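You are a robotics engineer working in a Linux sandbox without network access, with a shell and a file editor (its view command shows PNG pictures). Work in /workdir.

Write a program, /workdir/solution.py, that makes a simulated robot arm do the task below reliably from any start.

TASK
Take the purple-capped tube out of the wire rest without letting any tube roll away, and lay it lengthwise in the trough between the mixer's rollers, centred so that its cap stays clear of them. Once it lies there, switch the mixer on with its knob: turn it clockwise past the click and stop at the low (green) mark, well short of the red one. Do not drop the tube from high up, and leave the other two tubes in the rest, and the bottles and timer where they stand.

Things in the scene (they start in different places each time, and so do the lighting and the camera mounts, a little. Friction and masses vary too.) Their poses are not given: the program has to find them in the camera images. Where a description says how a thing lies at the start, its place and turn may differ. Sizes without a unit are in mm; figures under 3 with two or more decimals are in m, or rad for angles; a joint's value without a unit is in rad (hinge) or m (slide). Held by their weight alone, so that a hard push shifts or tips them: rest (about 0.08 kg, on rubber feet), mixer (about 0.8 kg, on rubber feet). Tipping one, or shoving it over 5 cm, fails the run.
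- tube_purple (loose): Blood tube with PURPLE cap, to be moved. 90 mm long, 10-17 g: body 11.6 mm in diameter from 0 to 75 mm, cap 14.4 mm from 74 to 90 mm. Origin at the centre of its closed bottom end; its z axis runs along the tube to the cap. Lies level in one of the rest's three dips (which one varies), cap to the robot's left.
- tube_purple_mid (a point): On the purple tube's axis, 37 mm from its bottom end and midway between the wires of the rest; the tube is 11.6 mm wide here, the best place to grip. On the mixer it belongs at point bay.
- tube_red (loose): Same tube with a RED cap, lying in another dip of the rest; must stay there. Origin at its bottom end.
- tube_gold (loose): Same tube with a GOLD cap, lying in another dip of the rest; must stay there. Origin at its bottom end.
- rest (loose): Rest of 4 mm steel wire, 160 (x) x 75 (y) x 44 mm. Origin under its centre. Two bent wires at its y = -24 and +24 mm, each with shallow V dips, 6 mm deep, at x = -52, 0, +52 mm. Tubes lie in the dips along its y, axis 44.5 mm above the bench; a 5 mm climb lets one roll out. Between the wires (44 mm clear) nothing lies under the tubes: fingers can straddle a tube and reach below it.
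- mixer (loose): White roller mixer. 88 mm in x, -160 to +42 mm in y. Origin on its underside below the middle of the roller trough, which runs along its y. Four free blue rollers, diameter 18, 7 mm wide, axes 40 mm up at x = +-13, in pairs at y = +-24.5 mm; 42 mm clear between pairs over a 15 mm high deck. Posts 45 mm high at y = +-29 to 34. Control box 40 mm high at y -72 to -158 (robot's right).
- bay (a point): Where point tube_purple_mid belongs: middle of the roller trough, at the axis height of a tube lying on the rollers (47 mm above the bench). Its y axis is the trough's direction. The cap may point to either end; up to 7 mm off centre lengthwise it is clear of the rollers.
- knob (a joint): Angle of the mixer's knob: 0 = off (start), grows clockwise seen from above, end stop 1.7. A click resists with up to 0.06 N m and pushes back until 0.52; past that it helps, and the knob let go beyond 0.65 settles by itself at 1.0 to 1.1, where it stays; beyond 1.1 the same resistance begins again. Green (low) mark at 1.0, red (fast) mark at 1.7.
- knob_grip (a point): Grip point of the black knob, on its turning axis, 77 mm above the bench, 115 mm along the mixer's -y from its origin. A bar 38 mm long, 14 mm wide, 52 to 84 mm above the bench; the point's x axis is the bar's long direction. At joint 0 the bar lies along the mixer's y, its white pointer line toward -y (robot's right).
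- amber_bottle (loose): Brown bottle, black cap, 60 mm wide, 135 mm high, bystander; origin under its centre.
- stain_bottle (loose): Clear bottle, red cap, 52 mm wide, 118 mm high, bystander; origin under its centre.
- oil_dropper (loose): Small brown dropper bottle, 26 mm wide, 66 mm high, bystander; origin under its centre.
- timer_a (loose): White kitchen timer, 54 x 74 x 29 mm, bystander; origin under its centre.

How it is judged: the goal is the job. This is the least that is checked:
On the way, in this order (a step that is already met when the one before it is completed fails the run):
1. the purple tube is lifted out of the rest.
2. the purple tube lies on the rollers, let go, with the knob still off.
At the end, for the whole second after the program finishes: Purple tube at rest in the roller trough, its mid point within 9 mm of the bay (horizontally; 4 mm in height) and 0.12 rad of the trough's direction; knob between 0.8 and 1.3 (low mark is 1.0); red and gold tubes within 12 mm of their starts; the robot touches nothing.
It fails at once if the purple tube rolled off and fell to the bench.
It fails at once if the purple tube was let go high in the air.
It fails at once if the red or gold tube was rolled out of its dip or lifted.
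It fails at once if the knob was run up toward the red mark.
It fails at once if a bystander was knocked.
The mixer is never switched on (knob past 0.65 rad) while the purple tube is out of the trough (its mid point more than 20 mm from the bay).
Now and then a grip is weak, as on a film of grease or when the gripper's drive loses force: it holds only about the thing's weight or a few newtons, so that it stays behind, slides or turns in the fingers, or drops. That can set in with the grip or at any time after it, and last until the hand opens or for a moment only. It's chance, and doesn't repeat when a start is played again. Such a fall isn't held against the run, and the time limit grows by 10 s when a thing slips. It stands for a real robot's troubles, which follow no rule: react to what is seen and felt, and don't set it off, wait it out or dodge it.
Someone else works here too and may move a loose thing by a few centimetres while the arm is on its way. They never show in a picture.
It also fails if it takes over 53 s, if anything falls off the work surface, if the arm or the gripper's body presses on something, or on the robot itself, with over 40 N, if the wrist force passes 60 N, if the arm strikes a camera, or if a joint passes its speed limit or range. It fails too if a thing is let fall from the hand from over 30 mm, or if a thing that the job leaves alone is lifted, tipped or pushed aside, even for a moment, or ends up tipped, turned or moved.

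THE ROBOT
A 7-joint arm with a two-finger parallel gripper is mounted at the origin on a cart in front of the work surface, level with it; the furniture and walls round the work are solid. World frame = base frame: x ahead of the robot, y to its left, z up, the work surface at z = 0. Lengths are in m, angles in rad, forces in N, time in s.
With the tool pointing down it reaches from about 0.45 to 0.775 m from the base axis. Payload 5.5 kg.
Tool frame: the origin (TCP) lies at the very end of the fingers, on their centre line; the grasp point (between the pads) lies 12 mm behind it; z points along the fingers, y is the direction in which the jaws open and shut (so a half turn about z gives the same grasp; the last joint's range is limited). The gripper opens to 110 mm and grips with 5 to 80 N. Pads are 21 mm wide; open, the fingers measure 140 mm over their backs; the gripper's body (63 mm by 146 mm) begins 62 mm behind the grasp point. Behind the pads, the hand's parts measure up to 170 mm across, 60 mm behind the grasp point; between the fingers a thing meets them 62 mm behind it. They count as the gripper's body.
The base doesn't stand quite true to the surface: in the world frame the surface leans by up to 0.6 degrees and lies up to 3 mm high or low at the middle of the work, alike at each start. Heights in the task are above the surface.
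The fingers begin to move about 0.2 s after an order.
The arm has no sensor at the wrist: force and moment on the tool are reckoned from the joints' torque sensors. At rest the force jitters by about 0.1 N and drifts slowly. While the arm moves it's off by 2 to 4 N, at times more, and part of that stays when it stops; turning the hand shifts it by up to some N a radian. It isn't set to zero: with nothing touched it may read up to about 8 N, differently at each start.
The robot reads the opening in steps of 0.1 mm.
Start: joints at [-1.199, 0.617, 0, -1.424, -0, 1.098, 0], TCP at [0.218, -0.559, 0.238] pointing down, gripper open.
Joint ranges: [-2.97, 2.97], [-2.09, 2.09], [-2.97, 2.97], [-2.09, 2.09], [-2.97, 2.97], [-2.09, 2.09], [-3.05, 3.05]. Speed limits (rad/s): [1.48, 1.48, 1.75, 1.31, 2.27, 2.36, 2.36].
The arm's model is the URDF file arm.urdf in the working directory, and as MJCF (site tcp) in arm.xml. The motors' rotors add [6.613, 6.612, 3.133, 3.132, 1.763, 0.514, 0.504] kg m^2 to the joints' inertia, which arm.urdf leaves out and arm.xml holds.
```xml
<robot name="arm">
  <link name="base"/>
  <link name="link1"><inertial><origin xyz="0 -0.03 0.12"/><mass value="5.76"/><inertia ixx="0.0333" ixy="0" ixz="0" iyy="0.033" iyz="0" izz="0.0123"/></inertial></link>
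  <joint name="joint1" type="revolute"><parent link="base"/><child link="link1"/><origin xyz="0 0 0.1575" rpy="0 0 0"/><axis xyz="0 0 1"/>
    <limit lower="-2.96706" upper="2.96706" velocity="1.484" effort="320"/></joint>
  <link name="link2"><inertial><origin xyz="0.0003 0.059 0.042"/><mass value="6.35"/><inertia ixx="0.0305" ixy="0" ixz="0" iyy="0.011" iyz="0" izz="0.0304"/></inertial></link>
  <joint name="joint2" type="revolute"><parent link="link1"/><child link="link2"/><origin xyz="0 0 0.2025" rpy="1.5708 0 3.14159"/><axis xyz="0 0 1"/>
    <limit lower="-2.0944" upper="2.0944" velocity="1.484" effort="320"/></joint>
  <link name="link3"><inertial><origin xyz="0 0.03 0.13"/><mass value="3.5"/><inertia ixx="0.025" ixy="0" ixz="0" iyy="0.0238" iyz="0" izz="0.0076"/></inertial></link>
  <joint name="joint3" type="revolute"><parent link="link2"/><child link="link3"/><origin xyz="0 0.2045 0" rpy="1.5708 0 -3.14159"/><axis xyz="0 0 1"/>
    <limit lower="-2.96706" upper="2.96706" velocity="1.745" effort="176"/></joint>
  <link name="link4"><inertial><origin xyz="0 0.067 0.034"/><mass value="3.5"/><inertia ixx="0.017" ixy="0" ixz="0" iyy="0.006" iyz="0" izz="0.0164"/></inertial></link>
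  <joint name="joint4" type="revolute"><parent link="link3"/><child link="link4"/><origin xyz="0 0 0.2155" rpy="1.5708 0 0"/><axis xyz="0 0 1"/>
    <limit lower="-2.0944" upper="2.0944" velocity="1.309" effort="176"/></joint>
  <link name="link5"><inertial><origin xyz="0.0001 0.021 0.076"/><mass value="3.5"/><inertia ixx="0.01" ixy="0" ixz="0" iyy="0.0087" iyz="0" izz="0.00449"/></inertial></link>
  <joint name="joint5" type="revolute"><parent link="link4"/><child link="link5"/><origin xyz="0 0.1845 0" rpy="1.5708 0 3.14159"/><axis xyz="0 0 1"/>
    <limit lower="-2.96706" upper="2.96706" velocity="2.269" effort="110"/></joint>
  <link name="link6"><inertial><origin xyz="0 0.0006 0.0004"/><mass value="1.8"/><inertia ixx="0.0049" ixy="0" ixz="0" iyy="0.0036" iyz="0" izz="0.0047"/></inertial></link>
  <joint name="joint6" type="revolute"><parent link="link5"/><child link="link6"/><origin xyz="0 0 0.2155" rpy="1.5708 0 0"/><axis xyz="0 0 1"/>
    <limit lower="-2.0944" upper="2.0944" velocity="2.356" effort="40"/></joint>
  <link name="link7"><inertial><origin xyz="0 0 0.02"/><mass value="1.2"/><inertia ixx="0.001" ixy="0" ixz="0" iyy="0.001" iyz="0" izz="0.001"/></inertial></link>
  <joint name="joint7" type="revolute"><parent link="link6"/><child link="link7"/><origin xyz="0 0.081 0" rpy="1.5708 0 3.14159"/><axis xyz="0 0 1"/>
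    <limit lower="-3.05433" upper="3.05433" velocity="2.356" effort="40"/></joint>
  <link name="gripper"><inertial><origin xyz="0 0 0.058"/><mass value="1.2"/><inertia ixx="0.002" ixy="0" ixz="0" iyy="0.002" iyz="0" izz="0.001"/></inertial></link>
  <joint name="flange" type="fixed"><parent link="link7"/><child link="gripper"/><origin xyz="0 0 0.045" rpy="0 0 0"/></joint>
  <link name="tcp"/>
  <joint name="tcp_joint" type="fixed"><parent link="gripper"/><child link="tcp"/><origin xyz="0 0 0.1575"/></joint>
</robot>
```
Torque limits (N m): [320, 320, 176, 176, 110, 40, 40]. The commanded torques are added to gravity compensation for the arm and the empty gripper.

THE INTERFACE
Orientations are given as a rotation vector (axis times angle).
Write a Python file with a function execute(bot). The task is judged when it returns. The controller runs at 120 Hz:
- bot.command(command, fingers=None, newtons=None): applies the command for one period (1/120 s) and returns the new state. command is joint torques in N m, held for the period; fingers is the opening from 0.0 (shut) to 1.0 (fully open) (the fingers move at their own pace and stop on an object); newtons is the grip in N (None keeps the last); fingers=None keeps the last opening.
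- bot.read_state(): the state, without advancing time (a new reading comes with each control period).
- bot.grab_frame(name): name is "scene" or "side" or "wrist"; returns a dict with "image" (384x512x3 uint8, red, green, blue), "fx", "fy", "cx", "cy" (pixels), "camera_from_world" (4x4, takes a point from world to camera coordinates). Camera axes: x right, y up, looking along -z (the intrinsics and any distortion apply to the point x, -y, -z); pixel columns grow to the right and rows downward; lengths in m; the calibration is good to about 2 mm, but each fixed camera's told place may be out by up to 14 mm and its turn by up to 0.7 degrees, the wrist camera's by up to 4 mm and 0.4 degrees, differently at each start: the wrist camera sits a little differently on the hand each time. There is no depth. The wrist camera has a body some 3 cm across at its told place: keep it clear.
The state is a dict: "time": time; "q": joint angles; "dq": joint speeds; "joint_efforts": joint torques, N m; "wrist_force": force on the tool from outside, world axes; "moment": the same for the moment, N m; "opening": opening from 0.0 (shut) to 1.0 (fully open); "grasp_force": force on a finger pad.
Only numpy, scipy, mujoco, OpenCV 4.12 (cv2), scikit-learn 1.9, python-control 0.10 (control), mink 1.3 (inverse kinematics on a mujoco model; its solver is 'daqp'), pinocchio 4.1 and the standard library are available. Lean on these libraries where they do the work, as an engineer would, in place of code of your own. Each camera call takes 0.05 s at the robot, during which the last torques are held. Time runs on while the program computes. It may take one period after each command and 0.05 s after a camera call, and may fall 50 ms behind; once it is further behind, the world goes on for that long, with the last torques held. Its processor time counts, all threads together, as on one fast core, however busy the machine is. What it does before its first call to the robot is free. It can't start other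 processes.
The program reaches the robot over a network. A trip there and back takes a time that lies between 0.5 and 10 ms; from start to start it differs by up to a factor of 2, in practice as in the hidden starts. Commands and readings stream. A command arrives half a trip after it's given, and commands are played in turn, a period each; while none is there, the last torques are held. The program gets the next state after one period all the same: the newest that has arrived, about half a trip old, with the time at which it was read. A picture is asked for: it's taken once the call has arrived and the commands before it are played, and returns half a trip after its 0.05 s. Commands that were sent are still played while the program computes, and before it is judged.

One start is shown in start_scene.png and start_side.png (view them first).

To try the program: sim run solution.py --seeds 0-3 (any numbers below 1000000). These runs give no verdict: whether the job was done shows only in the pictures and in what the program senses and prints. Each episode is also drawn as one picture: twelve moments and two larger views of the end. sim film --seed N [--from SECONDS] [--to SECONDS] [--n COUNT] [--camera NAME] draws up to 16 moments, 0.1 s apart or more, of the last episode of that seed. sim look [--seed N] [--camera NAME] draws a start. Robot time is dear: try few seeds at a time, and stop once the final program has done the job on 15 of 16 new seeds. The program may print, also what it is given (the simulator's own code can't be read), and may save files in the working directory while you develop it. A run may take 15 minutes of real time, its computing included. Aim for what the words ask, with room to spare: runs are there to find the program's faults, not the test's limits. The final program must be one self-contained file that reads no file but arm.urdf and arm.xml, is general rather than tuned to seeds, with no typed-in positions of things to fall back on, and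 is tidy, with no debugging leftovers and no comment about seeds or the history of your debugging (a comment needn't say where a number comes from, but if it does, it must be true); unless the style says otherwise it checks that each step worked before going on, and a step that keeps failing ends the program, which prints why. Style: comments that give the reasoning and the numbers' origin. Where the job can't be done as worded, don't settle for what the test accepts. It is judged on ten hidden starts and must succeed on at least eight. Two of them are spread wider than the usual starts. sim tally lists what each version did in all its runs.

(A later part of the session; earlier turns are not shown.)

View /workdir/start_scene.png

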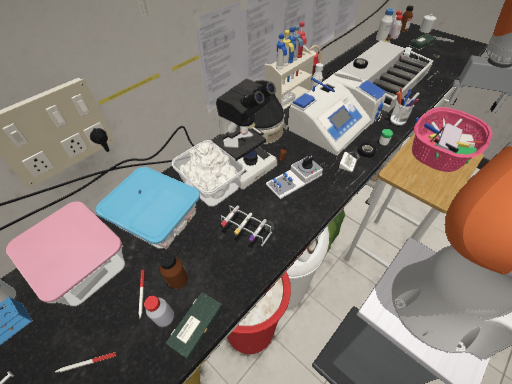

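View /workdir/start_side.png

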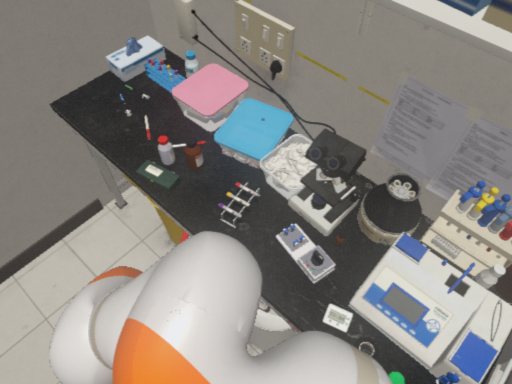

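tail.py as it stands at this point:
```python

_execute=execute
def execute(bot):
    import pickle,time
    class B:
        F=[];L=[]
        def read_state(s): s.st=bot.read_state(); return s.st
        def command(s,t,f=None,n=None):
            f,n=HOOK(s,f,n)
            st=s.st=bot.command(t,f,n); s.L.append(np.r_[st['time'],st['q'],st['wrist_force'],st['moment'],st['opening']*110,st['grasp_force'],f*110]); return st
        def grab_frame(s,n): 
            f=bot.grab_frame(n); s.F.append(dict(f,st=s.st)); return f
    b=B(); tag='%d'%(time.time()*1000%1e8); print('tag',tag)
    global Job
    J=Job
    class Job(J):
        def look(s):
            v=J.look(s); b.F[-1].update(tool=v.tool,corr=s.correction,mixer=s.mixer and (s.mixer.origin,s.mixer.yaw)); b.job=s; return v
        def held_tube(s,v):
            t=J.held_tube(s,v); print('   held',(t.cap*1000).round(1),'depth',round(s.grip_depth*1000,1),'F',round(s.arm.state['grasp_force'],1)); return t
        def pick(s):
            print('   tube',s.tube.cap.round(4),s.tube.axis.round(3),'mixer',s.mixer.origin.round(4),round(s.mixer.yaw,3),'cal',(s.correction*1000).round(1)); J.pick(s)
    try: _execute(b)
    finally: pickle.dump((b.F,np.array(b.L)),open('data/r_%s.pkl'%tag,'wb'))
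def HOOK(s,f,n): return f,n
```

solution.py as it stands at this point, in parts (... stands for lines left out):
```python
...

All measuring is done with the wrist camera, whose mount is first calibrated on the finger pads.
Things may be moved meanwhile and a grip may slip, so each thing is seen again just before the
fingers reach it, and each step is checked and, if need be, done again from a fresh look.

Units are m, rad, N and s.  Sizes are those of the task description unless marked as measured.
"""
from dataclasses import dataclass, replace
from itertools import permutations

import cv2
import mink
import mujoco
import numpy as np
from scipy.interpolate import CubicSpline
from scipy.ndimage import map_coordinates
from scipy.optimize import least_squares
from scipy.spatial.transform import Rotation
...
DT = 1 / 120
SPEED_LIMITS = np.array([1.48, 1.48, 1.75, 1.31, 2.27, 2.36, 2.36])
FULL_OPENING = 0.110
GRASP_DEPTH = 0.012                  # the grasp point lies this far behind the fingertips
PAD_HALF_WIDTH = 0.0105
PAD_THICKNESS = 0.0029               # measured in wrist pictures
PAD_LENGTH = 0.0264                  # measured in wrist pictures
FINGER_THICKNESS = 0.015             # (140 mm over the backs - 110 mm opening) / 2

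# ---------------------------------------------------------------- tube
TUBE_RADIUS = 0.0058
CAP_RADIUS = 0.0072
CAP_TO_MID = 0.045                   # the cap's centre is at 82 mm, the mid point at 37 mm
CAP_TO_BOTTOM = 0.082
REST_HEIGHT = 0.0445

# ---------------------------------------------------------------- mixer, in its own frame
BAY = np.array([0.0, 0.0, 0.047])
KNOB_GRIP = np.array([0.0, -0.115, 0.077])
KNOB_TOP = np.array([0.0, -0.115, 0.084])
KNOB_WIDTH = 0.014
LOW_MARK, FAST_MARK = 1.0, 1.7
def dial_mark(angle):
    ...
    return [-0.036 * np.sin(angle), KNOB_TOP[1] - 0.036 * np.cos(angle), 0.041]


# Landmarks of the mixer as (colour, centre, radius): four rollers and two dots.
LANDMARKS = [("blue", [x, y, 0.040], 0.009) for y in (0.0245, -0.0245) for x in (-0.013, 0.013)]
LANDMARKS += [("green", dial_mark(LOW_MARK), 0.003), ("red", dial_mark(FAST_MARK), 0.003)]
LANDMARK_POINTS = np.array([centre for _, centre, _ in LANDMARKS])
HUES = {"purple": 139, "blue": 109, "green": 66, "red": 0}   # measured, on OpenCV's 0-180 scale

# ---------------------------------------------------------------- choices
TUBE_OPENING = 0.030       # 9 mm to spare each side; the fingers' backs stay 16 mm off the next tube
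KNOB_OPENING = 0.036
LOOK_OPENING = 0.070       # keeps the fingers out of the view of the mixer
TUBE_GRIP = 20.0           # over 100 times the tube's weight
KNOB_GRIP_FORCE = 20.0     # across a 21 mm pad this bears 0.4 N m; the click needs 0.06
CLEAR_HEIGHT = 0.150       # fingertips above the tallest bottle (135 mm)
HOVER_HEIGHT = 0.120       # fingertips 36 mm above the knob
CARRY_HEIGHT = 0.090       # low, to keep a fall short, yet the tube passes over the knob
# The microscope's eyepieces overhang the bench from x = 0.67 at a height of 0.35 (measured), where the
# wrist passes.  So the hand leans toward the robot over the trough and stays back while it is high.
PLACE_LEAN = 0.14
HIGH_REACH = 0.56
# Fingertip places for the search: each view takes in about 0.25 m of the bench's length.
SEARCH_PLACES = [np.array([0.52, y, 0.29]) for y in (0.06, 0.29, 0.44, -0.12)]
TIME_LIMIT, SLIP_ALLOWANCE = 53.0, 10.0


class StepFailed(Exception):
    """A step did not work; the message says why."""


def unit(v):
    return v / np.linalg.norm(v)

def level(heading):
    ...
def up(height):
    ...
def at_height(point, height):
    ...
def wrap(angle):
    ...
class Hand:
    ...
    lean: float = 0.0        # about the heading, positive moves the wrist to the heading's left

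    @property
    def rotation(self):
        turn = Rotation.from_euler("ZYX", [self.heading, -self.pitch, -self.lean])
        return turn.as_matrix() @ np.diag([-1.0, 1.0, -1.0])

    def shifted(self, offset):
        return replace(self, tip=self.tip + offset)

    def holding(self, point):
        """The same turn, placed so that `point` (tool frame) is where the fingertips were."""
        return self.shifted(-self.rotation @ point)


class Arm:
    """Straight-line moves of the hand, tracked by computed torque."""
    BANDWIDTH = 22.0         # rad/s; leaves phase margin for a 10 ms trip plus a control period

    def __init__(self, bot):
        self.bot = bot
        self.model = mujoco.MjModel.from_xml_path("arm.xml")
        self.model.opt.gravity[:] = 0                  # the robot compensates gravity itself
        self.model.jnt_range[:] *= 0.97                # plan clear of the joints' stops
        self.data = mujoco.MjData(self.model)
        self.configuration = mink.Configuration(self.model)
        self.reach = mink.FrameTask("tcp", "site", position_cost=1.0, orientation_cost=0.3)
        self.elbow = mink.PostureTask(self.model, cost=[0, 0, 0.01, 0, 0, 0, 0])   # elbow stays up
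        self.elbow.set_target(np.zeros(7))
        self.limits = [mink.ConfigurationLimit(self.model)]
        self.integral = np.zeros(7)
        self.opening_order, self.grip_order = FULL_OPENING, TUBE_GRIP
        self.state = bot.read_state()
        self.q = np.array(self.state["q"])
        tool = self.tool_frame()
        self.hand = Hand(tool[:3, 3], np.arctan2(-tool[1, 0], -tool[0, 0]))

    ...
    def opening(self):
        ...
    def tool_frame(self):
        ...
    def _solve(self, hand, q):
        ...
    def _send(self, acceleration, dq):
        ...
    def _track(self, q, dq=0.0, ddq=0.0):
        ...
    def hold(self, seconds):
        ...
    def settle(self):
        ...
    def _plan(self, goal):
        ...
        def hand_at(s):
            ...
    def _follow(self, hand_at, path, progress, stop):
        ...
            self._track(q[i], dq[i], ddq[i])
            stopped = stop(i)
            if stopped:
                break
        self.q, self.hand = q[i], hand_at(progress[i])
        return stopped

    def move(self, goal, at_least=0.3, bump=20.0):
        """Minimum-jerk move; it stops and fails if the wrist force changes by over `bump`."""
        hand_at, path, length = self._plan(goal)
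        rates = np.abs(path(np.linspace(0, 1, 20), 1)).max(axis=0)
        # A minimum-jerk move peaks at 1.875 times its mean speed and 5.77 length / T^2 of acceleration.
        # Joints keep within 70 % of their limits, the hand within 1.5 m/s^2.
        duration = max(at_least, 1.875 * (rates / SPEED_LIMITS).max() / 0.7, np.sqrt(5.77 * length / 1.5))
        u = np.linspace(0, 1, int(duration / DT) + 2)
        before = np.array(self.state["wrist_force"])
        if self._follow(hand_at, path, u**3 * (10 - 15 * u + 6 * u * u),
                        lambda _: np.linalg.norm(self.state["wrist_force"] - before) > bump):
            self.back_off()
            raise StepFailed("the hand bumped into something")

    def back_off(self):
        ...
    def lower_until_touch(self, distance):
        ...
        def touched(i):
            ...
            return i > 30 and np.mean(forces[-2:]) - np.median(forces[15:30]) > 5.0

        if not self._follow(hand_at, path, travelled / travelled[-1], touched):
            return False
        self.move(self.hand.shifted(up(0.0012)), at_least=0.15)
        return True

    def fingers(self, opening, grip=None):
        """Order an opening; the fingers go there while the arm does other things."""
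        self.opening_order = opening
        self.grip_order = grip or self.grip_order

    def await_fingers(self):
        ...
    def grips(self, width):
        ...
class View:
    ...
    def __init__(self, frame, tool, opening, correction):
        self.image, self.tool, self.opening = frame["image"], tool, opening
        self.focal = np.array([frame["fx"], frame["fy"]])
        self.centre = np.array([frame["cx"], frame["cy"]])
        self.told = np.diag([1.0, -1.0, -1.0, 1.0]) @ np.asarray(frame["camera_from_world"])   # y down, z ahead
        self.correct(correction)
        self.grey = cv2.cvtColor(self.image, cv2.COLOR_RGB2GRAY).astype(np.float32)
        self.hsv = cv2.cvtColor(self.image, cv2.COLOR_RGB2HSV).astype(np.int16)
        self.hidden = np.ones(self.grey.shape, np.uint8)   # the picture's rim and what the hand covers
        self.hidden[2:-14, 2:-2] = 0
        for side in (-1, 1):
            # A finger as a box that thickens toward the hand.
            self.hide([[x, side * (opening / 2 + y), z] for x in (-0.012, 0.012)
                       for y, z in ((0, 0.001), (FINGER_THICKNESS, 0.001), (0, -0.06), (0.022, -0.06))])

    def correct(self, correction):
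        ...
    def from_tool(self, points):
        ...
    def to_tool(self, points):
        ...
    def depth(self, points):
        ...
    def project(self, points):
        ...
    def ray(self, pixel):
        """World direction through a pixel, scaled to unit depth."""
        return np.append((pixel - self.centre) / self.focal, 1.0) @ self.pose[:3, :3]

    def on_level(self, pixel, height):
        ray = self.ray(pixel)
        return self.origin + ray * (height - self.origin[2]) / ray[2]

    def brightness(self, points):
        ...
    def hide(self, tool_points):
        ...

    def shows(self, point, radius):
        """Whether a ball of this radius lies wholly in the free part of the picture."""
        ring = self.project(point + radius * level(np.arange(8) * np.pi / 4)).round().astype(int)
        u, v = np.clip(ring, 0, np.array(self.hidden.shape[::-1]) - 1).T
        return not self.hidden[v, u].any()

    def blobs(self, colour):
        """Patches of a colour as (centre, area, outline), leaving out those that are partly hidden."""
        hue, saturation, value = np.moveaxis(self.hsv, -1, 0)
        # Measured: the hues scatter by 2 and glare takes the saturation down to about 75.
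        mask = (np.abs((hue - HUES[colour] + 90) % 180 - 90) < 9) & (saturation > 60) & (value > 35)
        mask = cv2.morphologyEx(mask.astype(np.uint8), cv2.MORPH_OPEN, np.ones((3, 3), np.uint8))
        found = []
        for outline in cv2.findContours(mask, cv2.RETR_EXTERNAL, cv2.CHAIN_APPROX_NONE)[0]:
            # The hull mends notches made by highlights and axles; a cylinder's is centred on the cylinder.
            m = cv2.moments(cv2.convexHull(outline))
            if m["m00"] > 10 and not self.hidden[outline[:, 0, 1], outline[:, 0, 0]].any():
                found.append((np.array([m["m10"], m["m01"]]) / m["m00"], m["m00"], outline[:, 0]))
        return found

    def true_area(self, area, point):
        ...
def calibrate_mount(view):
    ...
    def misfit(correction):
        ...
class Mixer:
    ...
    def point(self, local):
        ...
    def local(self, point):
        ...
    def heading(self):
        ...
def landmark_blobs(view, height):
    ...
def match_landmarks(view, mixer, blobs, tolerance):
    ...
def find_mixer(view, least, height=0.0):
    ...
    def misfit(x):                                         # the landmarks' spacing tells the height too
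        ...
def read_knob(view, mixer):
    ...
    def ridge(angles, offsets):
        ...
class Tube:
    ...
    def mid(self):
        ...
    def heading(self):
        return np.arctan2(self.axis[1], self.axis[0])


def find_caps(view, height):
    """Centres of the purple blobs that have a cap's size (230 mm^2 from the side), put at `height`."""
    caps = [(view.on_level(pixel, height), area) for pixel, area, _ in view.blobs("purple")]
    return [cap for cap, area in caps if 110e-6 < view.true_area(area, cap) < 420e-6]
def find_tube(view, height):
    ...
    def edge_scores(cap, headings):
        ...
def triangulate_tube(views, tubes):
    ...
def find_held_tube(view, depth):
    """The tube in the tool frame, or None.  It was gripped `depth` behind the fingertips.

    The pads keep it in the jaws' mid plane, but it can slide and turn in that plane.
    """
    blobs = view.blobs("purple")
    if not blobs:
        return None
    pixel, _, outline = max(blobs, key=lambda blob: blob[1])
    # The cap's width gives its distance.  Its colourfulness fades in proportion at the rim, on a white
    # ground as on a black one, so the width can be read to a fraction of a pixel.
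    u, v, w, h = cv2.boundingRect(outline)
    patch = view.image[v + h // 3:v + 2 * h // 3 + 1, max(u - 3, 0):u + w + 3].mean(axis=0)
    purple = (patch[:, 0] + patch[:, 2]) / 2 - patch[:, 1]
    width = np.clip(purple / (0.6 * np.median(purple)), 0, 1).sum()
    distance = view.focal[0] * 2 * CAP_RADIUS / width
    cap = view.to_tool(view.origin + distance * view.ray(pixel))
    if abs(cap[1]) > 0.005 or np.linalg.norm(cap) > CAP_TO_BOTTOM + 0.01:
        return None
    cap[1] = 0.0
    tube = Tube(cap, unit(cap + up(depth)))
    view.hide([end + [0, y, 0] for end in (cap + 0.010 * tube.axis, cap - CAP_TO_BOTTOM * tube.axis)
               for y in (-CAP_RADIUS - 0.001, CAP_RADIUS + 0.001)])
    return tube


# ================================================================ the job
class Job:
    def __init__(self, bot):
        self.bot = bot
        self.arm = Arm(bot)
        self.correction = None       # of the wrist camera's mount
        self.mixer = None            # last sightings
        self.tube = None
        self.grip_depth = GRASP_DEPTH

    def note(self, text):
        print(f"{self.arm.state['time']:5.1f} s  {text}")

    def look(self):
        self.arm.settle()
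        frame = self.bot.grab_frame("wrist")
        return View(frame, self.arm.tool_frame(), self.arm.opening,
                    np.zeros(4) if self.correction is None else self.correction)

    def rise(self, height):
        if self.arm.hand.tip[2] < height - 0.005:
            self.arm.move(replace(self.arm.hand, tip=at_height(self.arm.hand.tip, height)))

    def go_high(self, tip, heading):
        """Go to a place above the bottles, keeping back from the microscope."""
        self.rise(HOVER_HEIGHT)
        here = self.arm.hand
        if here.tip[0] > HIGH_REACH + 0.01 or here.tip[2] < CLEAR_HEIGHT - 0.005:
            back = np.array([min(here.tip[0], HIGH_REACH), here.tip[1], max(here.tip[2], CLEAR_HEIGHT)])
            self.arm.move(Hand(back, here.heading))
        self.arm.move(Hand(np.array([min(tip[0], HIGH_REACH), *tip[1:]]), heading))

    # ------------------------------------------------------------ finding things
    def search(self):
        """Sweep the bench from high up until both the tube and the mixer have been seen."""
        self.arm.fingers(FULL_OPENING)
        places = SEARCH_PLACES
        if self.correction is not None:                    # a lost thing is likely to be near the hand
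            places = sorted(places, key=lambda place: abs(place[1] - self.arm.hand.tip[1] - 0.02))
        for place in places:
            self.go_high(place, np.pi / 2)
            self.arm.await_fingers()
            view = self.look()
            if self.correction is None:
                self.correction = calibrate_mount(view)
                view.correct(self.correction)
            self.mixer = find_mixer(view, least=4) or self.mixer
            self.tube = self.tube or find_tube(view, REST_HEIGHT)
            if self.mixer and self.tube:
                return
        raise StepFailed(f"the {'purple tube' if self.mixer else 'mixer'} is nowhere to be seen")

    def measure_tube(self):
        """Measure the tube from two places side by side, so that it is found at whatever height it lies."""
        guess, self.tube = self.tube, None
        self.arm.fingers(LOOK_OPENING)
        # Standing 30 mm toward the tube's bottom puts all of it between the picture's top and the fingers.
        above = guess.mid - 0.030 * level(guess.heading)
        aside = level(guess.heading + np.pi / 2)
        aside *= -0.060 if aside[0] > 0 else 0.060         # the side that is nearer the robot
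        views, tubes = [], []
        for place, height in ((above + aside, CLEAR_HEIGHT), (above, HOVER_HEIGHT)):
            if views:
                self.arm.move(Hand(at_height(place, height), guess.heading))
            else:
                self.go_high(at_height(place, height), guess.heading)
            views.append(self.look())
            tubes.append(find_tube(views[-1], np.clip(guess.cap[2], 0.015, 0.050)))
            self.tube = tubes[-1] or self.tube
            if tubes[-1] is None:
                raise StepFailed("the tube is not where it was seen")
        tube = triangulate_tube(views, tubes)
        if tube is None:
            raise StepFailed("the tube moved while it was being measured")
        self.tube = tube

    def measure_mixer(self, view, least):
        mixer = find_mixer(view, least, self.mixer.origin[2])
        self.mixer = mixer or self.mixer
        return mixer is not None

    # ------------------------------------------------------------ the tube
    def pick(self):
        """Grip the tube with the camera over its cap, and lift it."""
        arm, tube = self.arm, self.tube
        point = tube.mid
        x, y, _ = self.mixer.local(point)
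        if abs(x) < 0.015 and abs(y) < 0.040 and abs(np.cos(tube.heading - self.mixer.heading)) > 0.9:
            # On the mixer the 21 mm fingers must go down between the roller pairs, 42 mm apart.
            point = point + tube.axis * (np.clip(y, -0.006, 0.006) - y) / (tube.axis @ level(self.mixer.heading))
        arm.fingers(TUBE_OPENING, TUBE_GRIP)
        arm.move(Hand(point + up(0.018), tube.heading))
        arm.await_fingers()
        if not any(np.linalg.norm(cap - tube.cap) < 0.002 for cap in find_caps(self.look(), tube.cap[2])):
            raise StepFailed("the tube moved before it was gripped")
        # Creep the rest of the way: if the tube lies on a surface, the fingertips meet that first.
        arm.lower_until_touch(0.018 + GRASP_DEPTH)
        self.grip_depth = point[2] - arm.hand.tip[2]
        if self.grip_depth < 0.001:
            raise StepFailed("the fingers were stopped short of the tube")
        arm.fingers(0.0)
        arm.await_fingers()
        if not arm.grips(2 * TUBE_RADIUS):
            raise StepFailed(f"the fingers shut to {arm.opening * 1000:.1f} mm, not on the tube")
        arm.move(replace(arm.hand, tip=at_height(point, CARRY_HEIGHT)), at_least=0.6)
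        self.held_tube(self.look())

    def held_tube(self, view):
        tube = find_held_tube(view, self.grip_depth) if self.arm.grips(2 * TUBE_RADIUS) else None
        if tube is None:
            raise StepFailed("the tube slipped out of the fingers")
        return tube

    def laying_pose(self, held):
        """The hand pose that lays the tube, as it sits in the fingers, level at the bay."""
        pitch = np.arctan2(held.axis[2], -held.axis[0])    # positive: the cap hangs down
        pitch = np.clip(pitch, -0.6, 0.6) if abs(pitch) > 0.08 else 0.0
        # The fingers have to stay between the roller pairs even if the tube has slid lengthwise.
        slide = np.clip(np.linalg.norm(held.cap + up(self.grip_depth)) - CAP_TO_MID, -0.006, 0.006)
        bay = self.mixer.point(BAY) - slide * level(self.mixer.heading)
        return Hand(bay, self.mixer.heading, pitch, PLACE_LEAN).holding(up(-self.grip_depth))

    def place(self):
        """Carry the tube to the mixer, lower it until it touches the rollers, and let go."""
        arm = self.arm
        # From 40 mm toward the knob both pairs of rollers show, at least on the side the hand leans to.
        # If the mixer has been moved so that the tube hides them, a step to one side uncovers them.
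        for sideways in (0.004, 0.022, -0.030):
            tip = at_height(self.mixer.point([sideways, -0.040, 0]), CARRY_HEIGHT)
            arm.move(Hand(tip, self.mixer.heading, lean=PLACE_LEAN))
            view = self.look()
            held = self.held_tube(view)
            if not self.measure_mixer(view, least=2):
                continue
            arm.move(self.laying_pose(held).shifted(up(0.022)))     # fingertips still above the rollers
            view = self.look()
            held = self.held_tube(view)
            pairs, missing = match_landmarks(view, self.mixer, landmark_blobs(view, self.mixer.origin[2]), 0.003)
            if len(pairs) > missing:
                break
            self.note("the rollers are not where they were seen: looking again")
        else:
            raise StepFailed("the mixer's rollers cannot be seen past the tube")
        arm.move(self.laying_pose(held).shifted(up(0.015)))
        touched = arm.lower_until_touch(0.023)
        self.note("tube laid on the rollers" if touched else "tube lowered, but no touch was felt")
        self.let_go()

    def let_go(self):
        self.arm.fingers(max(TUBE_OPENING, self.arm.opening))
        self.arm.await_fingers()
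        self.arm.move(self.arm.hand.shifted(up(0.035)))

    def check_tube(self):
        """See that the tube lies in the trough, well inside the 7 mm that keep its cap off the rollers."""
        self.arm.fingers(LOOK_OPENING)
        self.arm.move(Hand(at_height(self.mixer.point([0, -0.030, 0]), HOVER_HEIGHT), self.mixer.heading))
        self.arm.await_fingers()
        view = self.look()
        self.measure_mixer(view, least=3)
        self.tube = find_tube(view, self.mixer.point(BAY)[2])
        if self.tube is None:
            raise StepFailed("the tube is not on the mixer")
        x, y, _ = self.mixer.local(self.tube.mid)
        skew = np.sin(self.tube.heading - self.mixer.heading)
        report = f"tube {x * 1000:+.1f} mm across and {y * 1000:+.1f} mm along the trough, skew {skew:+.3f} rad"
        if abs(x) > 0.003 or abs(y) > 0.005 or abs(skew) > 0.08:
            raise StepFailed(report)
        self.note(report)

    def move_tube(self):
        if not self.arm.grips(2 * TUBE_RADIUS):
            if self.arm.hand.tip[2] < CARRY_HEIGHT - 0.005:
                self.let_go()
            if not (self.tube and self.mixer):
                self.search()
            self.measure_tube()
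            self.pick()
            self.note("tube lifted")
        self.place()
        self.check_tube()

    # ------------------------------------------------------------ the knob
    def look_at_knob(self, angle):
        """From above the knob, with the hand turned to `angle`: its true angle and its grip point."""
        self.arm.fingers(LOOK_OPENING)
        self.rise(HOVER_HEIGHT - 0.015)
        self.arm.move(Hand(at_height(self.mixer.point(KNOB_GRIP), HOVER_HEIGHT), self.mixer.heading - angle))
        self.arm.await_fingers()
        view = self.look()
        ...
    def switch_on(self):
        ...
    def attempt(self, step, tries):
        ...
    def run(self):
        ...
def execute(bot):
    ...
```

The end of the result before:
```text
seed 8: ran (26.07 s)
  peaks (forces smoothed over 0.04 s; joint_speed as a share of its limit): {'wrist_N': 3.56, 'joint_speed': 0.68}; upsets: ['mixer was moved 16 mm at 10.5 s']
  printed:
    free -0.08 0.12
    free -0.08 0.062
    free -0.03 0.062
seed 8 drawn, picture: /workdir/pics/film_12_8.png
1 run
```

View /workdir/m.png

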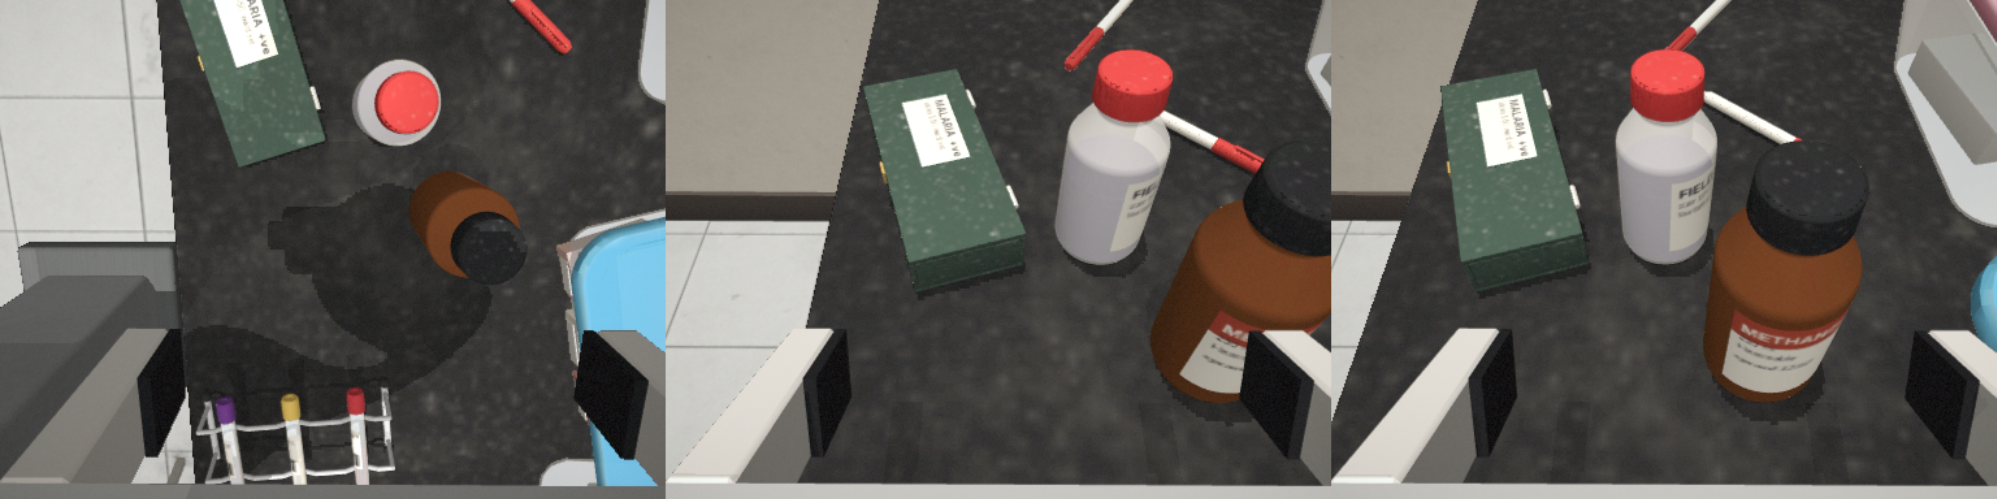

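```bash
cd /workdir; python - <<'E'
s=open('solution.py').read()
def rep(a,b):
    global s
    assert s.count(a)==1,(s.count(a),a)
    s=s.replace(a,b)
rep("from itertools import permutations","from itertools import permutations, product")
rep("""FINGER_THICKNESS = 0.015             # (140 mm over the backs - 110 mm opening) / 2
""","""FINGER_THICKNESS = 0.015             # (140 mm over the backs - 110 mm opening) / 2
WRIST = np.array([0.0, 0.0, -0.2835])    # centre of joint 6 in the tool frame, from the URDF
LEAST_REACH = 0.44                   # of the wrist from the base axis: the elbow's range ends at about 0.43
# Points on the gripper's body (63 x 170 mm from 60 mm behind the grasp point) and on the underside of
# the wrist camera (30 mm across, at its told place), in the tool frame.
BODY_POINTS = np.array([*product(np.linspace(-0.0315, 0.0315, 5), np.linspace(-0.085, 0.085, 11), (-0.072, -0.105)),
                        *product((-0.090, -0.056), (0.0, 0.034), (-0.120,))])
""")
rep("""HUES = {"purple": 139, "blue": 109, "green": 66, "red": 0}   # measured, on OpenCV's 0-180 scale
""","""# What the fingers could land on, as (centre y, half width in x, half length in y, height): the two
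# roller pairs with their axles and posts, the control box, and the knob.
MIXER_BLOCKS = [(0.027, 0.022, 0.008, 0.049), (-0.027, 0.022, 0.008, 0.049),
                (-0.115, 0.044, 0.043, 0.040), (-0.115, 0.022, 0.022, 0.084)]

# ---------------------------------------------------------------- bottles
# (colour, radius and heights of the coloured part as measured in pictures, whole radius, whole height)
BOTTLES = [("brown", 0.030, (0.005, 0.090), 0.030, 0.135), ("red", 0.0175, (0.100, 0.118), 0.026, 0.118)]

HUES = {"purple": 139, "blue": 109, "green": 66, "red": 0, "brown": 12}   # measured, on OpenCV's 0-180 scale
""")
rep("TUBE_OPENING = 0.030       # 9 mm to spare each side; the fingers' backs stay 16 mm off the next tube",
    "TUBE_OPENING = 0.024       # 6 mm to spare each side; the fingers' backs stay 19 mm off the next tube")
rep("""KNOB_GRIP_FORCE =""","""LIGHT_GRIP = 5.0           # the gripper's least: the tube can be swung round between the pads
KNOB_GRIP_FORCE =""")
rep("""CLEAR_HEIGHT = 0.150       # fingertips above the tallest bottle (135 mm)
HOVER_HEIGHT = 0.120       # fingertips 36 mm above the knob
""","""SEARCH_HEIGHT = 0.290      # of the fingertips; a view then takes in about 0.25 m of the bench's length
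CLEAR_HEIGHT = 0.150       # fingertips above the tallest bottle (135 mm)
HOVER_HEIGHT = 0.120       # fingertips 36 mm above the knob
""")
a=s.index("# The microscope's eyepieces");b=s.index("class StepFailed")
s=s[:a]+"""MOST_PITCH = 0.6           # tilted no further, fingers stay clear of wires and rollers, the body of the knob
# The microscope's eyepieces overhang the bench from x = 0.67 at a height of 0.35 (measured in pictures),
# where the wrist passes.  So the hand leans toward the robot over the trough, and searches from x = 0.52.
PLACE_LEAN = 0.14
SEARCH_X, SEARCH_YS = 0.52, (0.06, 0.29, 0.44, -0.12)


"""+s[b:]
rep("self.model.jnt_range[:] *= 0.97 ","self.model.jnt_range[:] *= 0.98 ")
rep("""    def shifted(self, offset):
        return replace(self, tip=self.tip + offset)

    def holding(self, point):
        \"\"\"The same turn, placed so that `point` (tool frame) is where the fingertips were.\"\"\"
        return self.shifted(-self.rotation @ point)
""","""    def place(self, tool_points):
        return self.tip + tool_points @ self.rotation.T

    def shifted(self, offset):
        return replace(self, tip=self.tip + offset)

    def advanced(self, distance):
        \"\"\"Moved along the fingers.\"\"\"
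        return self.shifted(distance * self.rotation[:, 2])

    def raised_to(self, height):
        return replace(self, tip=at_height(self.tip, max(height, self.tip[2])))
""")
a=s.index("    def move(self, goal");b=s.index("    def fingers(self")
s=s[:a]+'''    def move(self, goal, at_least=0.3, bump=16.0):
        """Minimum-jerk move.  It backs off and fails if the wrist force changes by over `bump`."""
        hand_at, path, length = self._plan(goal)
        rates = np.abs(path(np.linspace(0, 1, 20), 1)).max(axis=0)
        # A minimum-jerk move peaks at 1.875 times its mean speed and 5.77 length / T^2 of acceleration.
        # Joints keep within 70 % of their limits, the hand within 1.5 m/s^2.
        duration = max(at_least, 1.875 * (rates / SPEED_LIMITS).max() / 0.7, np.sqrt(5.77 * length / 1.5))
        u = np.linspace(0, 1, int(duration / DT) + 2)
        recent = deque(maxlen=round(0.25 / DT))            # the reading drifts as the hand turns; a bump is sudden

        def bumped(_):
            recent.append(np.asarray(self.state["wrist_force"]))
            return np.linalg.norm(recent[-1] - recent[0]) > bump

        if self._follow(hand_at, path, u**3 * (10 - 15 * u + 6 * u * u), bumped):
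            self.move(self.hand.shifted(0.008 * unit(hand_at(0).tip - hand_at(1).tip + up(1e-4))), bump=np.inf)
            raise StepFailed("the hand bumped into something")

    def creep(self, goal, touch=5.0):
        """Go slowly down to `goal`.  True if something pushed back first; the pressure is then taken off."""
        hand_at, path, length = self._plan(goal)
        speed, ramp = 0.030, 0.12
        t = np.arange(0, length / speed + ramp, DT)
        travelled = np.cumsum(np.clip(np.minimum(t, t[-1] - t) / ramp, 0, 1))
        forces = []

        def touched(_):
            # Under way the reading wanders by about 2 N (measured) round the level of the way so far.
            forces.append(self.state["wrist_force"][2])
            return np.mean(forces[-2:]) - np.median(forces) > touch

        if not self._follow(hand_at, path, travelled / travelled[-1], touched):
            return False
        self.move(self.hand.shifted(up(0.0012)), at_least=0.15, bump=np.inf)
        return True

'''+s[b:]
rep("from dataclasses import","from collections import deque\nfrom dataclasses import")
rep("""        self.hidden[2:-14, 2:-2] = 0
""","""        self.hidden[2:-44, 2:-2] = 0                       # the gripper's body fills up to 40 rows
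""")
rep('''    def blobs(self, colour):
        """Patches of a colour as (centre, area, outline), leaving out those that are partly hidden."""''',
'''    def blobs(self, colour, whole=True):
        """Patches of a colour as (centre, area, outline); with `whole`, none that are partly hidden."""''')
rep("""            if m["m00"] > 10 and not self.hidden[outline[:, 0, 1], outline[:, 0, 0]].any():""",
"""            if m["m00"] > 10 and not (whole and self.hidden[outline[:, 0, 1], outline[:, 0, 0]].any()):""")
rep("""        return np.append((pixel - self.centre) / self.focal, 1.0) @ self.pose[:3, :3]""",
"""        return (pixel - self.centre) / self.focal @ self.pose[:2, :3] + self.pose[2, :3]""")
rep("""        return self.origin + ray * (height - self.origin[2]) / ray[2]""","""        return self.origin + ray * (height - self.origin[2]) / ray[..., 2:]""")
rep("""# ================================================================ the job
""",'''def find_bottles(view):
    """The two tall bottles, as far as they show, as (centre, radius, height)."""
    found = []
    for colour, radius, heights, whole_radius, whole_height in BOTTLES:
        for pixel, area, outline in view.blobs(colour, whole=False):
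            guess = view.on_level(pixel, np.mean(heights))
            # The outer outline, less where the picture's rim or the hand cuts it.
            hull = cv2.convexHull(outline)
            rim = np.array([p for p in outline[::3] if not view.hidden[p[1], p[0]]
                            and cv2.pointPolygonTest(hull, p.astype(float), True) < 1.5])
            if view.true_area(area, guess) < radius ** 2 or len(rim) < 12:
                continue
            # Sight lines through the outline graze the upright cylinder.
            sights = np.stack([view.on_level(rim, z)[:, :2] for z in np.linspace(*heights, 12)])
            fit = least_squares(lambda c: np.linalg.norm(sights - c, axis=-1).min(axis=0) - radius, guess[:2],
                                loss="soft_l1", f_scale=0.002, x_scale=0.01, max_nfev=15)
            if np.percentile(np.abs(fit.fun), 70) < 0.2 * radius:
                found.append((fit.x, whole_radius, whole_height))
    return found


# ================================================================ choosing a grasp
def choose_grasp(tube, mixer, bottles):
    """The hand pose, with its fingertips on the tube's axis, that is most upright and still has room.

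    The gripper's body comes down to 105 mm, below the bottles' tops, and reaches 85 mm to each side,
    so next to a bottle the hand must tilt away.  A tube that lies on the mixer may have to be gripped
    off its mid point, where the fingers miss the rollers.
    """
    x, y, _ = mixer.local(tube.mid)
    on_mixer = abs(x) < 0.065 and -0.180 < y < 0.070
    shifts = np.arange(-0.021, 0.022, 0.003) if on_mixer else [0.0]
    half = TUBE_OPENING / 2
    finger_points = np.array(list(product(np.linspace(-PAD_HALF_WIDTH, PAD_HALF_WIDTH, 3),
                                          np.outer([-1, 1], half + np.linspace(0, FINGER_THICKNESS, 3)).ravel(),
                                          (0.003, -0.020))))

    def clearance(points):
        local = mixer.local(points)
        gaps = [np.max([np.abs(local[:, 0]) - half_x, np.abs(local[:, 1] - mid_y) - half_y, local[:, 2] - top], axis=0)
                for mid_y, half_x, half_y, top in MIXER_BLOCKS]
        gaps += [np.maximum(np.linalg.norm(points[:, :2] - centre, axis=1) - radius, points[:, 2] - top)
                 for centre, radius, top in bottles]
        return np.min(gaps)

    def room(hand):
        """The least clearance, as a share of the one wanted: 10 mm for the body, 3 mm for the fingers."""
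        seated = hand.advanced(min(GRASP_DEPTH, hand.tip[2]))
        body = seated.place(BODY_POINTS)
        over_tubes = body[:, 2].min() - (REST_HEIGHT + CAP_RADIUS)
        reach = np.linalg.norm(seated.place(WRIST)[:2]) - LEAST_REACH + 0.010
        return min(min(clearance(body), over_tubes, reach) / 0.010, clearance(hand.place(finger_points)) / 0.003)

    # Leaning turns the hand round the tube and so costs less than pitching, which tilts the tube in the hand.
    pitches = [0.0] if on_mixer else np.linspace(0, MOST_PITCH, 5)
    options = sorted(product(shifts, pitches, np.linspace(-0.42, 0.42, 13)),
                     key=lambda o: 15 * abs(o[0]) + 2 * o[1] + abs(o[2]))
    best, most = None, 0.0
    for shift, pitch, lean in options:
        hand = Hand(tube.mid + shift * tube.axis, tube.heading, pitch, lean)
        share = room(hand)
        if share > most:
            best, most = hand, share
        if most >= 1:
            break
    if best is None:
        raise StepFailed("there is no room for the hand round the tube")
    return best


# ================================================================ the job
''')
a=s.index("        self.tube = None\n        self.grip_depth");b=s.index("    def check_tube")
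s=s[:a]+'''        self.tube = None
        self.bottles = None
        self.grip_depth = GRASP_DEPTH

    def note(self, text):
        print(f"{self.arm.state['time']:5.1f} s  {text}")

    def look(self):
        self.arm.settle()
        frame = self.bot.grab_frame("wrist")
        return View(frame, self.arm.tool_frame(), self.arm.opening,
                    np.zeros(4) if self.correction is None else self.correction)

    def rise(self, height):
        if self.arm.hand.tip[2] < height - 0.005:
            self.arm.move(self.arm.hand.raised_to(height))

    def safe_height(self, place):
        by_bottle = any(np.linalg.norm(place[:2] - centre) < 0.13 for centre, _, _ in self.bottles or [])
        return CLEAR_HEIGHT if by_bottle else HOVER_HEIGHT

    def hover(self, place, heading, height=0.0):
        """Bring the upright hand over a place, or as near as the arm reaches, passing above everything."""
        self.rise(self.safe_height(self.arm.hand.tip))
        place = place * max(1.0, LEAST_REACH / np.linalg.norm(place[:2]))
        self.arm.move(Hand(at_height(place, max(height, self.safe_height(place))), heading))

    def survey(self, y):
        self.arm.fingers(FULL_OPENING)
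        if self.arm.hand.tip[0] > SEARCH_X + 0.05:         # get out from under the microscope first
            self.hover(np.array([SEARCH_X + 0.03, self.arm.hand.tip[1], 0.0]), self.arm.hand.heading)
        self.hover(np.array([SEARCH_X, y, 0.0]), np.pi / 2, SEARCH_HEIGHT)
        self.arm.await_fingers()
        return self.look()

    # ------------------------------------------------------------ finding things
    def search(self):
        """Sweep the bench from high up until both the tube and the mixer have been seen."""
        ys = SEARCH_YS
        if self.correction is not None:                    # a lost tube is likely to be near the hand
            ys = sorted(ys, key=lambda y: abs(y - self.arm.hand.tip[1]))
        for y in ys:
            view = self.survey(y)
            if self.correction is None:
                self.correction = calibrate_mount(view)
                view.correct(self.correction)
            self.mixer = find_mixer(view, least=4) or self.mixer
            self.tube = self.tube or find_tube(view, REST_HEIGHT)
            if self.mixer and self.tube:
                return
        raise StepFailed(f"the {'purple tube' if self.mixer else 'mixer'} is nowhere to be seen")

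    def measure_tube(self):
        """Measure the tube from two places side by side, so that it is found at whatever height it lies."""
        guess, self.tube = self.tube, None
        self.arm.fingers(TUBE_OPENING, TUBE_GRIP)
        # Standing 30 mm toward the tube's bottom puts all of it between the picture's top and the fingers.
        above = guess.mid - 0.030 * level(guess.heading)
        aside = 0.060 * level(guess.heading + np.pi / 2)
        aside = min((above + aside, above - aside), key=lambda place: abs(place[0] - SEARCH_X))
        views, tubes = [], []
        for place in (aside, above):
            self.hover(place, guess.heading)
            views.append(self.look())
            tubes.append(find_tube(views[-1], np.clip(guess.cap[2], 0.015, 0.050)))
            self.tube = tubes[-1] or self.tube
            if tubes[-1] is None:
                raise StepFailed("the tube is not where it was seen")
        tube = triangulate_tube(views, tubes)
        if tube is None:
            raise StepFailed("the tube moved while it was being measured")
        self.tube = tube
        self.measure_mixer(views[-1], least=3)
        # Seen from close by, a bottle that has been moved since the survey counts at its new place too.
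        self.bottles += find_bottles(views[-1])

    def measure_mixer(self, view, least):
        mixer = find_mixer(view, least, self.mixer.origin[2])
        self.mixer = mixer or self.mixer
        return mixer is not None

    # ------------------------------------------------------------ the tube
    def pick(self):
        """Grip the tube with the camera over its cap, and lift it."""
        arm, tube = self.arm, self.tube
        grasp = choose_grasp(tube, self.mixer, self.bottles)
        ready = grasp.advanced(-0.020)
        if ready.tip[2] < 0.055:                           # lower than the rest and the rollers: come from above
            arm.move(ready.raised_to(CARRY_HEIGHT + 0.010))
        arm.move(ready, at_least=0.6)
        if not any(np.linalg.norm(cap - tube.cap) < 0.002 for cap in find_caps(self.look(), tube.cap[2])):
            raise StepFailed("the tube moved before it was gripped")
        # If the tube lies on a surface, the fingertips meet that first.
        arm.creep(grasp.advanced(GRASP_DEPTH))
        self.grip_depth = (arm.hand.tip - grasp.tip) @ grasp.rotation[:, 2]
        if self.grip_depth < 0.001:
            raise StepFailed("the fingers were stopped short of the tube")
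        arm.fingers(0.0)
        arm.await_fingers()
        if not arm.grips(2 * TUBE_RADIUS):
            raise StepFailed(f"the fingers shut to {arm.opening * 1000:.1f} mm, not on the tube")
        arm.move(arm.hand.raised_to(CARRY_HEIGHT), at_least=0.6)
        self.note("tube lifted")

    def held_tube(self):
        """A picture, and the tube in the fingers as seen in it."""
        view = self.look()
        tube = find_held_tube(view, self.grip_depth) if self.arm.grips(2 * TUBE_RADIUS) else None
        if tube is None:
            self.tube = find_tube(view, REST_HEIGHT)       # it may have stayed behind, or fallen within sight
            raise StepFailed("the tube slipped out of the fingers")
        return view, tube

    def laying_pose(self, held, pitch):
        """The hand pose that puts the tube, as it sits in the fingers, at the bay."""
        # The fingers have to stay between the roller pairs even if the tube is held off its mid point.
        slide = np.clip(np.linalg.norm(held.cap + up(self.grip_depth)) - CAP_TO_MID, -0.006, 0.006)
        bay = self.mixer.point(BAY) - slide * level(self.mixer.heading)
        return Hand(bay, self.mixer.heading, pitch, PLACE_LEAN).advanced(self.grip_depth)

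    def find_trough(self):
        """Carry the tube over the mixer and measure that again, past the tube."""
        _, held = self.held_tube()
        # From 40 mm toward the knob both pairs of rollers show, at least on the side the hand leans to.
        # If the mixer has been moved so that the tube hides them, a step to one side uncovers them.
        for sideways in (0.004, 0.022, -0.030):
            # A tube that hangs below the fingertips is carried that much higher.
            height = CARRY_HEIGHT + max(0.0, held.cap[2] - 0.005)
            self.rise(height)
            tip = at_height(self.mixer.point([sideways, -0.040, 0]), height)
            self.arm.move(Hand(tip, self.mixer.heading, lean=PLACE_LEAN))
            view, held = self.held_tube()
            if self.measure_mixer(view, least=2):
                return held
        raise StepFailed("the mixer's rollers cannot be seen past the tube")

    def sweep_level(self, held):
        """Draw a tube that hangs from the fingers over the outer rollers, which swing it toward level."""
        self.note("the tube has turned in the fingers: levelling it on the rollers")
        laid = self.laying_pose(held, 0.0)
        beyond = laid.shifted(0.040 * level(self.mixer.heading))
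        self.arm.move(beyond.raised_to(self.arm.hand.tip[2]))
        self.arm.fingers(0.0, LIGHT_GRIP)
        self.arm.move(beyond.shifted(up(0.034)))           # the cap's end stays 10 mm above the deck
        self.arm.move(laid.shifted(up(0.020)), at_least=1.0)   # the fingertips pass 6 mm above the rollers

    def place(self):
        """Lower the tube until it touches the rollers, and let go."""
        arm = self.arm
        held = self.find_trough()
        for _ in range(3):
            if held.droop > MOST_PITCH + 0.2:
                self.sweep_level(held)
                _, held = self.held_tube()
            # Pitching the hand levels a tilted tube; under 0.1 rad the reading is mostly noise.
            pitch = np.clip(held.droop, -MOST_PITCH, MOST_PITCH) if abs(held.droop) > 0.1 else 0.0
            arm.move(self.laying_pose(held, pitch).shifted(up(0.024)))     # fingertips still above the rollers
            view, held = self.held_tube()
            pairs, missing = match_landmarks(view, self.mixer, landmark_blobs(view, self.mixer.origin[2]), 0.003)
            if missing > len(pairs) or not (pairs or pitch):   # a pitched camera may have no roller in sight
                self.note("the rollers are not where they were seen: looking again")
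                held = self.find_trough()
            elif abs(held.droop - pitch) < 0.5:
                break
        else:
            raise StepFailed("the tube could not be lined up with the trough")
        laid = self.laying_pose(held, pitch)
        arm.move(laid.shifted(up(0.015)))
        touched = arm.creep(laid.shifted(up(-0.008)))
        self.note("tube laid on the rollers" if touched else "tube lowered, but no touch was felt")
        self.let_go()

    def let_go(self):
        self.arm.fingers(max(TUBE_OPENING, self.arm.opening), TUBE_GRIP)
        self.arm.await_fingers()
        self.arm.move(self.arm.hand.advanced(-0.035))

'''+s[b:]
rep("""        return np.arctan2(self.axis[1], self.axis[0])
""","""        return np.arctan2(self.axis[1], self.axis[0])

    @property
    def droop(self):
        \"\"\"For a tube in the tool frame: how far its cap has swung toward the fingertips' side.\"\"\"
        return np.arctan2(self.axis[2], -self.axis[0])
""")
a=s.index("    def move_tube");b=s.index("    # ------------------------------------------------------------ the knob")
s=s[:a]+'''    def move_tube(self):
        """From whatever state the last try left: get hold of the tube, lay it in the trough, and check it."""
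        if not self.arm.grips(2 * TUBE_RADIUS):
            if self.arm.hand.tip[2] < CARRY_HEIGHT - 0.005:
                self.let_go()
            if not (self.tube and self.mixer):
                self.search()
            if self.bottles is None:                       # this view takes in all that the hand could touch
                self.bottles = find_bottles(self.survey(self.tube.mid[1] + 0.040))
            self.measure_tube()
            self.pick()
        self.place()
        self.check_tube()

'''+s[b:]
open('solution.py','w').write(s)
t=open('tail.py').read()
t=t.replace("""        def held_tube(s,v):
            t=J.held_tube(s,v); print('   held',(t.cap*1000).round(1),'depth',round(s.grip_depth*1000,1),'F',round(s.arm.state['grasp_force'],1)); return t
""","""        def held_tube(s):
            v,t=J.held_tube(s); print('   held',(t.cap*1000).round(1),'droop %.2f'%t.droop,'depth',round(s.grip_depth*1000,1),'F',round(s.arm.state['grasp_force'],1)); return v,t
""").replace("J.pick(s)","print('   bottles',[b[0].round(3).tolist() for b in s.bottles]); J.pick(s); print('   pitch/lean %.2f %.2f'%(s.arm.hand.pitch,s.arm.hand.lean))")
t=t.replace("    class Job(J):\n","    class Job(J):\n        def note(s,t): J.note(s,t); b.last=(t,s.arm.state['time'])\n")
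open('tail.py','w').write(t)
E
cat > offb.py <<'E'
import pickle,glob,sys,time,numpy as np
from solution import *
np.set_printoptions(precision=3,suppress=True,linewidth=160)
for fn in sorted(glob.glob('data/r_*'))+['data/p2.pkl']:
    F=pickle.load(open(fn,'rb'));F=F[0] if type(F)==tuple else F[:1]
    for i,f in enumerate(F[:5]):
        if f['corr'] is None: continue
        v=View(f,f['tool'],f['st']['opening']*.11,f['corr']);t=time.process_time();b=find_bottles(v)
        if b: print(fn,i,b,round(time.process_time()-t,3))
t=time.process_time()
print(choose_grasp(Tube(np.array([.5179,.4011,.046]),np.array([-.352,.936,0])),Mixer(np.array([.547,-.07,0]),.1),[(np.array([.600,.41]),.03,.135)]),time.process_time()-t)
E
python offb.py
```

```text
data/r_22217723.pkl 1 [(array([0.578, 0.421]), 0.03, 0.135)] 0.005
data/r_22217726.pkl 1 [(array([0.595, 0.416]), 0.03, 0.135)] 0.005
data/r_22217740.pkl 1 [(array([0.61 , 0.413]), 0.03, 0.135)] 0.005
data/r_22217740.pkl 2 [(array([0.61 , 0.411]), 0.03, 0.135)] 0.005
data/r_22217740.pkl 3 [(array([0.61 , 0.412]), 0.03, 0.135)] 0.005
data/r_22217740.pkl 4 [(array([0.61, 0.41]), 0.03, 0.135)] 0.006
data/r_22252632.pkl 1 [(array([0.601, 0.424]), 0.03, 0.135)] 0.005
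data/r_22252632.pkl 2 [(array([0.601, 0.424]), 0.03, 0.135)] 0.005
data/r_22252632.pkl 3 [(array([0.601, 0.423]), 0.03, 0.135)] 0.005
data/r_22252632.pkl 4 [(array([0.601, 0.424]), 0.03, 0.135)] 0.005
data/r_22254874.pkl 1 [(array([0.599, 0.425]), 0.03, 0.135)] 0.005
data/r_22254874.pkl 2 [(array([0.599, 0.425]), 0.03, 0.135)] 0.005
data/r_22254874.pkl 3 [(array([0.599, 0.425]), 0.03, 0.135)] 0.005
data/r_22254874.pkl 4 [(array([0.599, 0.425]), 0.03, 0.135)] 0.004
data/p2.pkl 0 [(array([0.6  , 0.423]), 0.03, 0.135), (array([0.549, 0.506]), 0.026, 0.118)] 0.008
Hand(tip=array([0.534, 0.359, 0.046]), heading=np.float64(1.9305033263798532), pitch=np.float64(0.6), lean=np.float64(0.2099999999999999)) 0.010659606000000155
```

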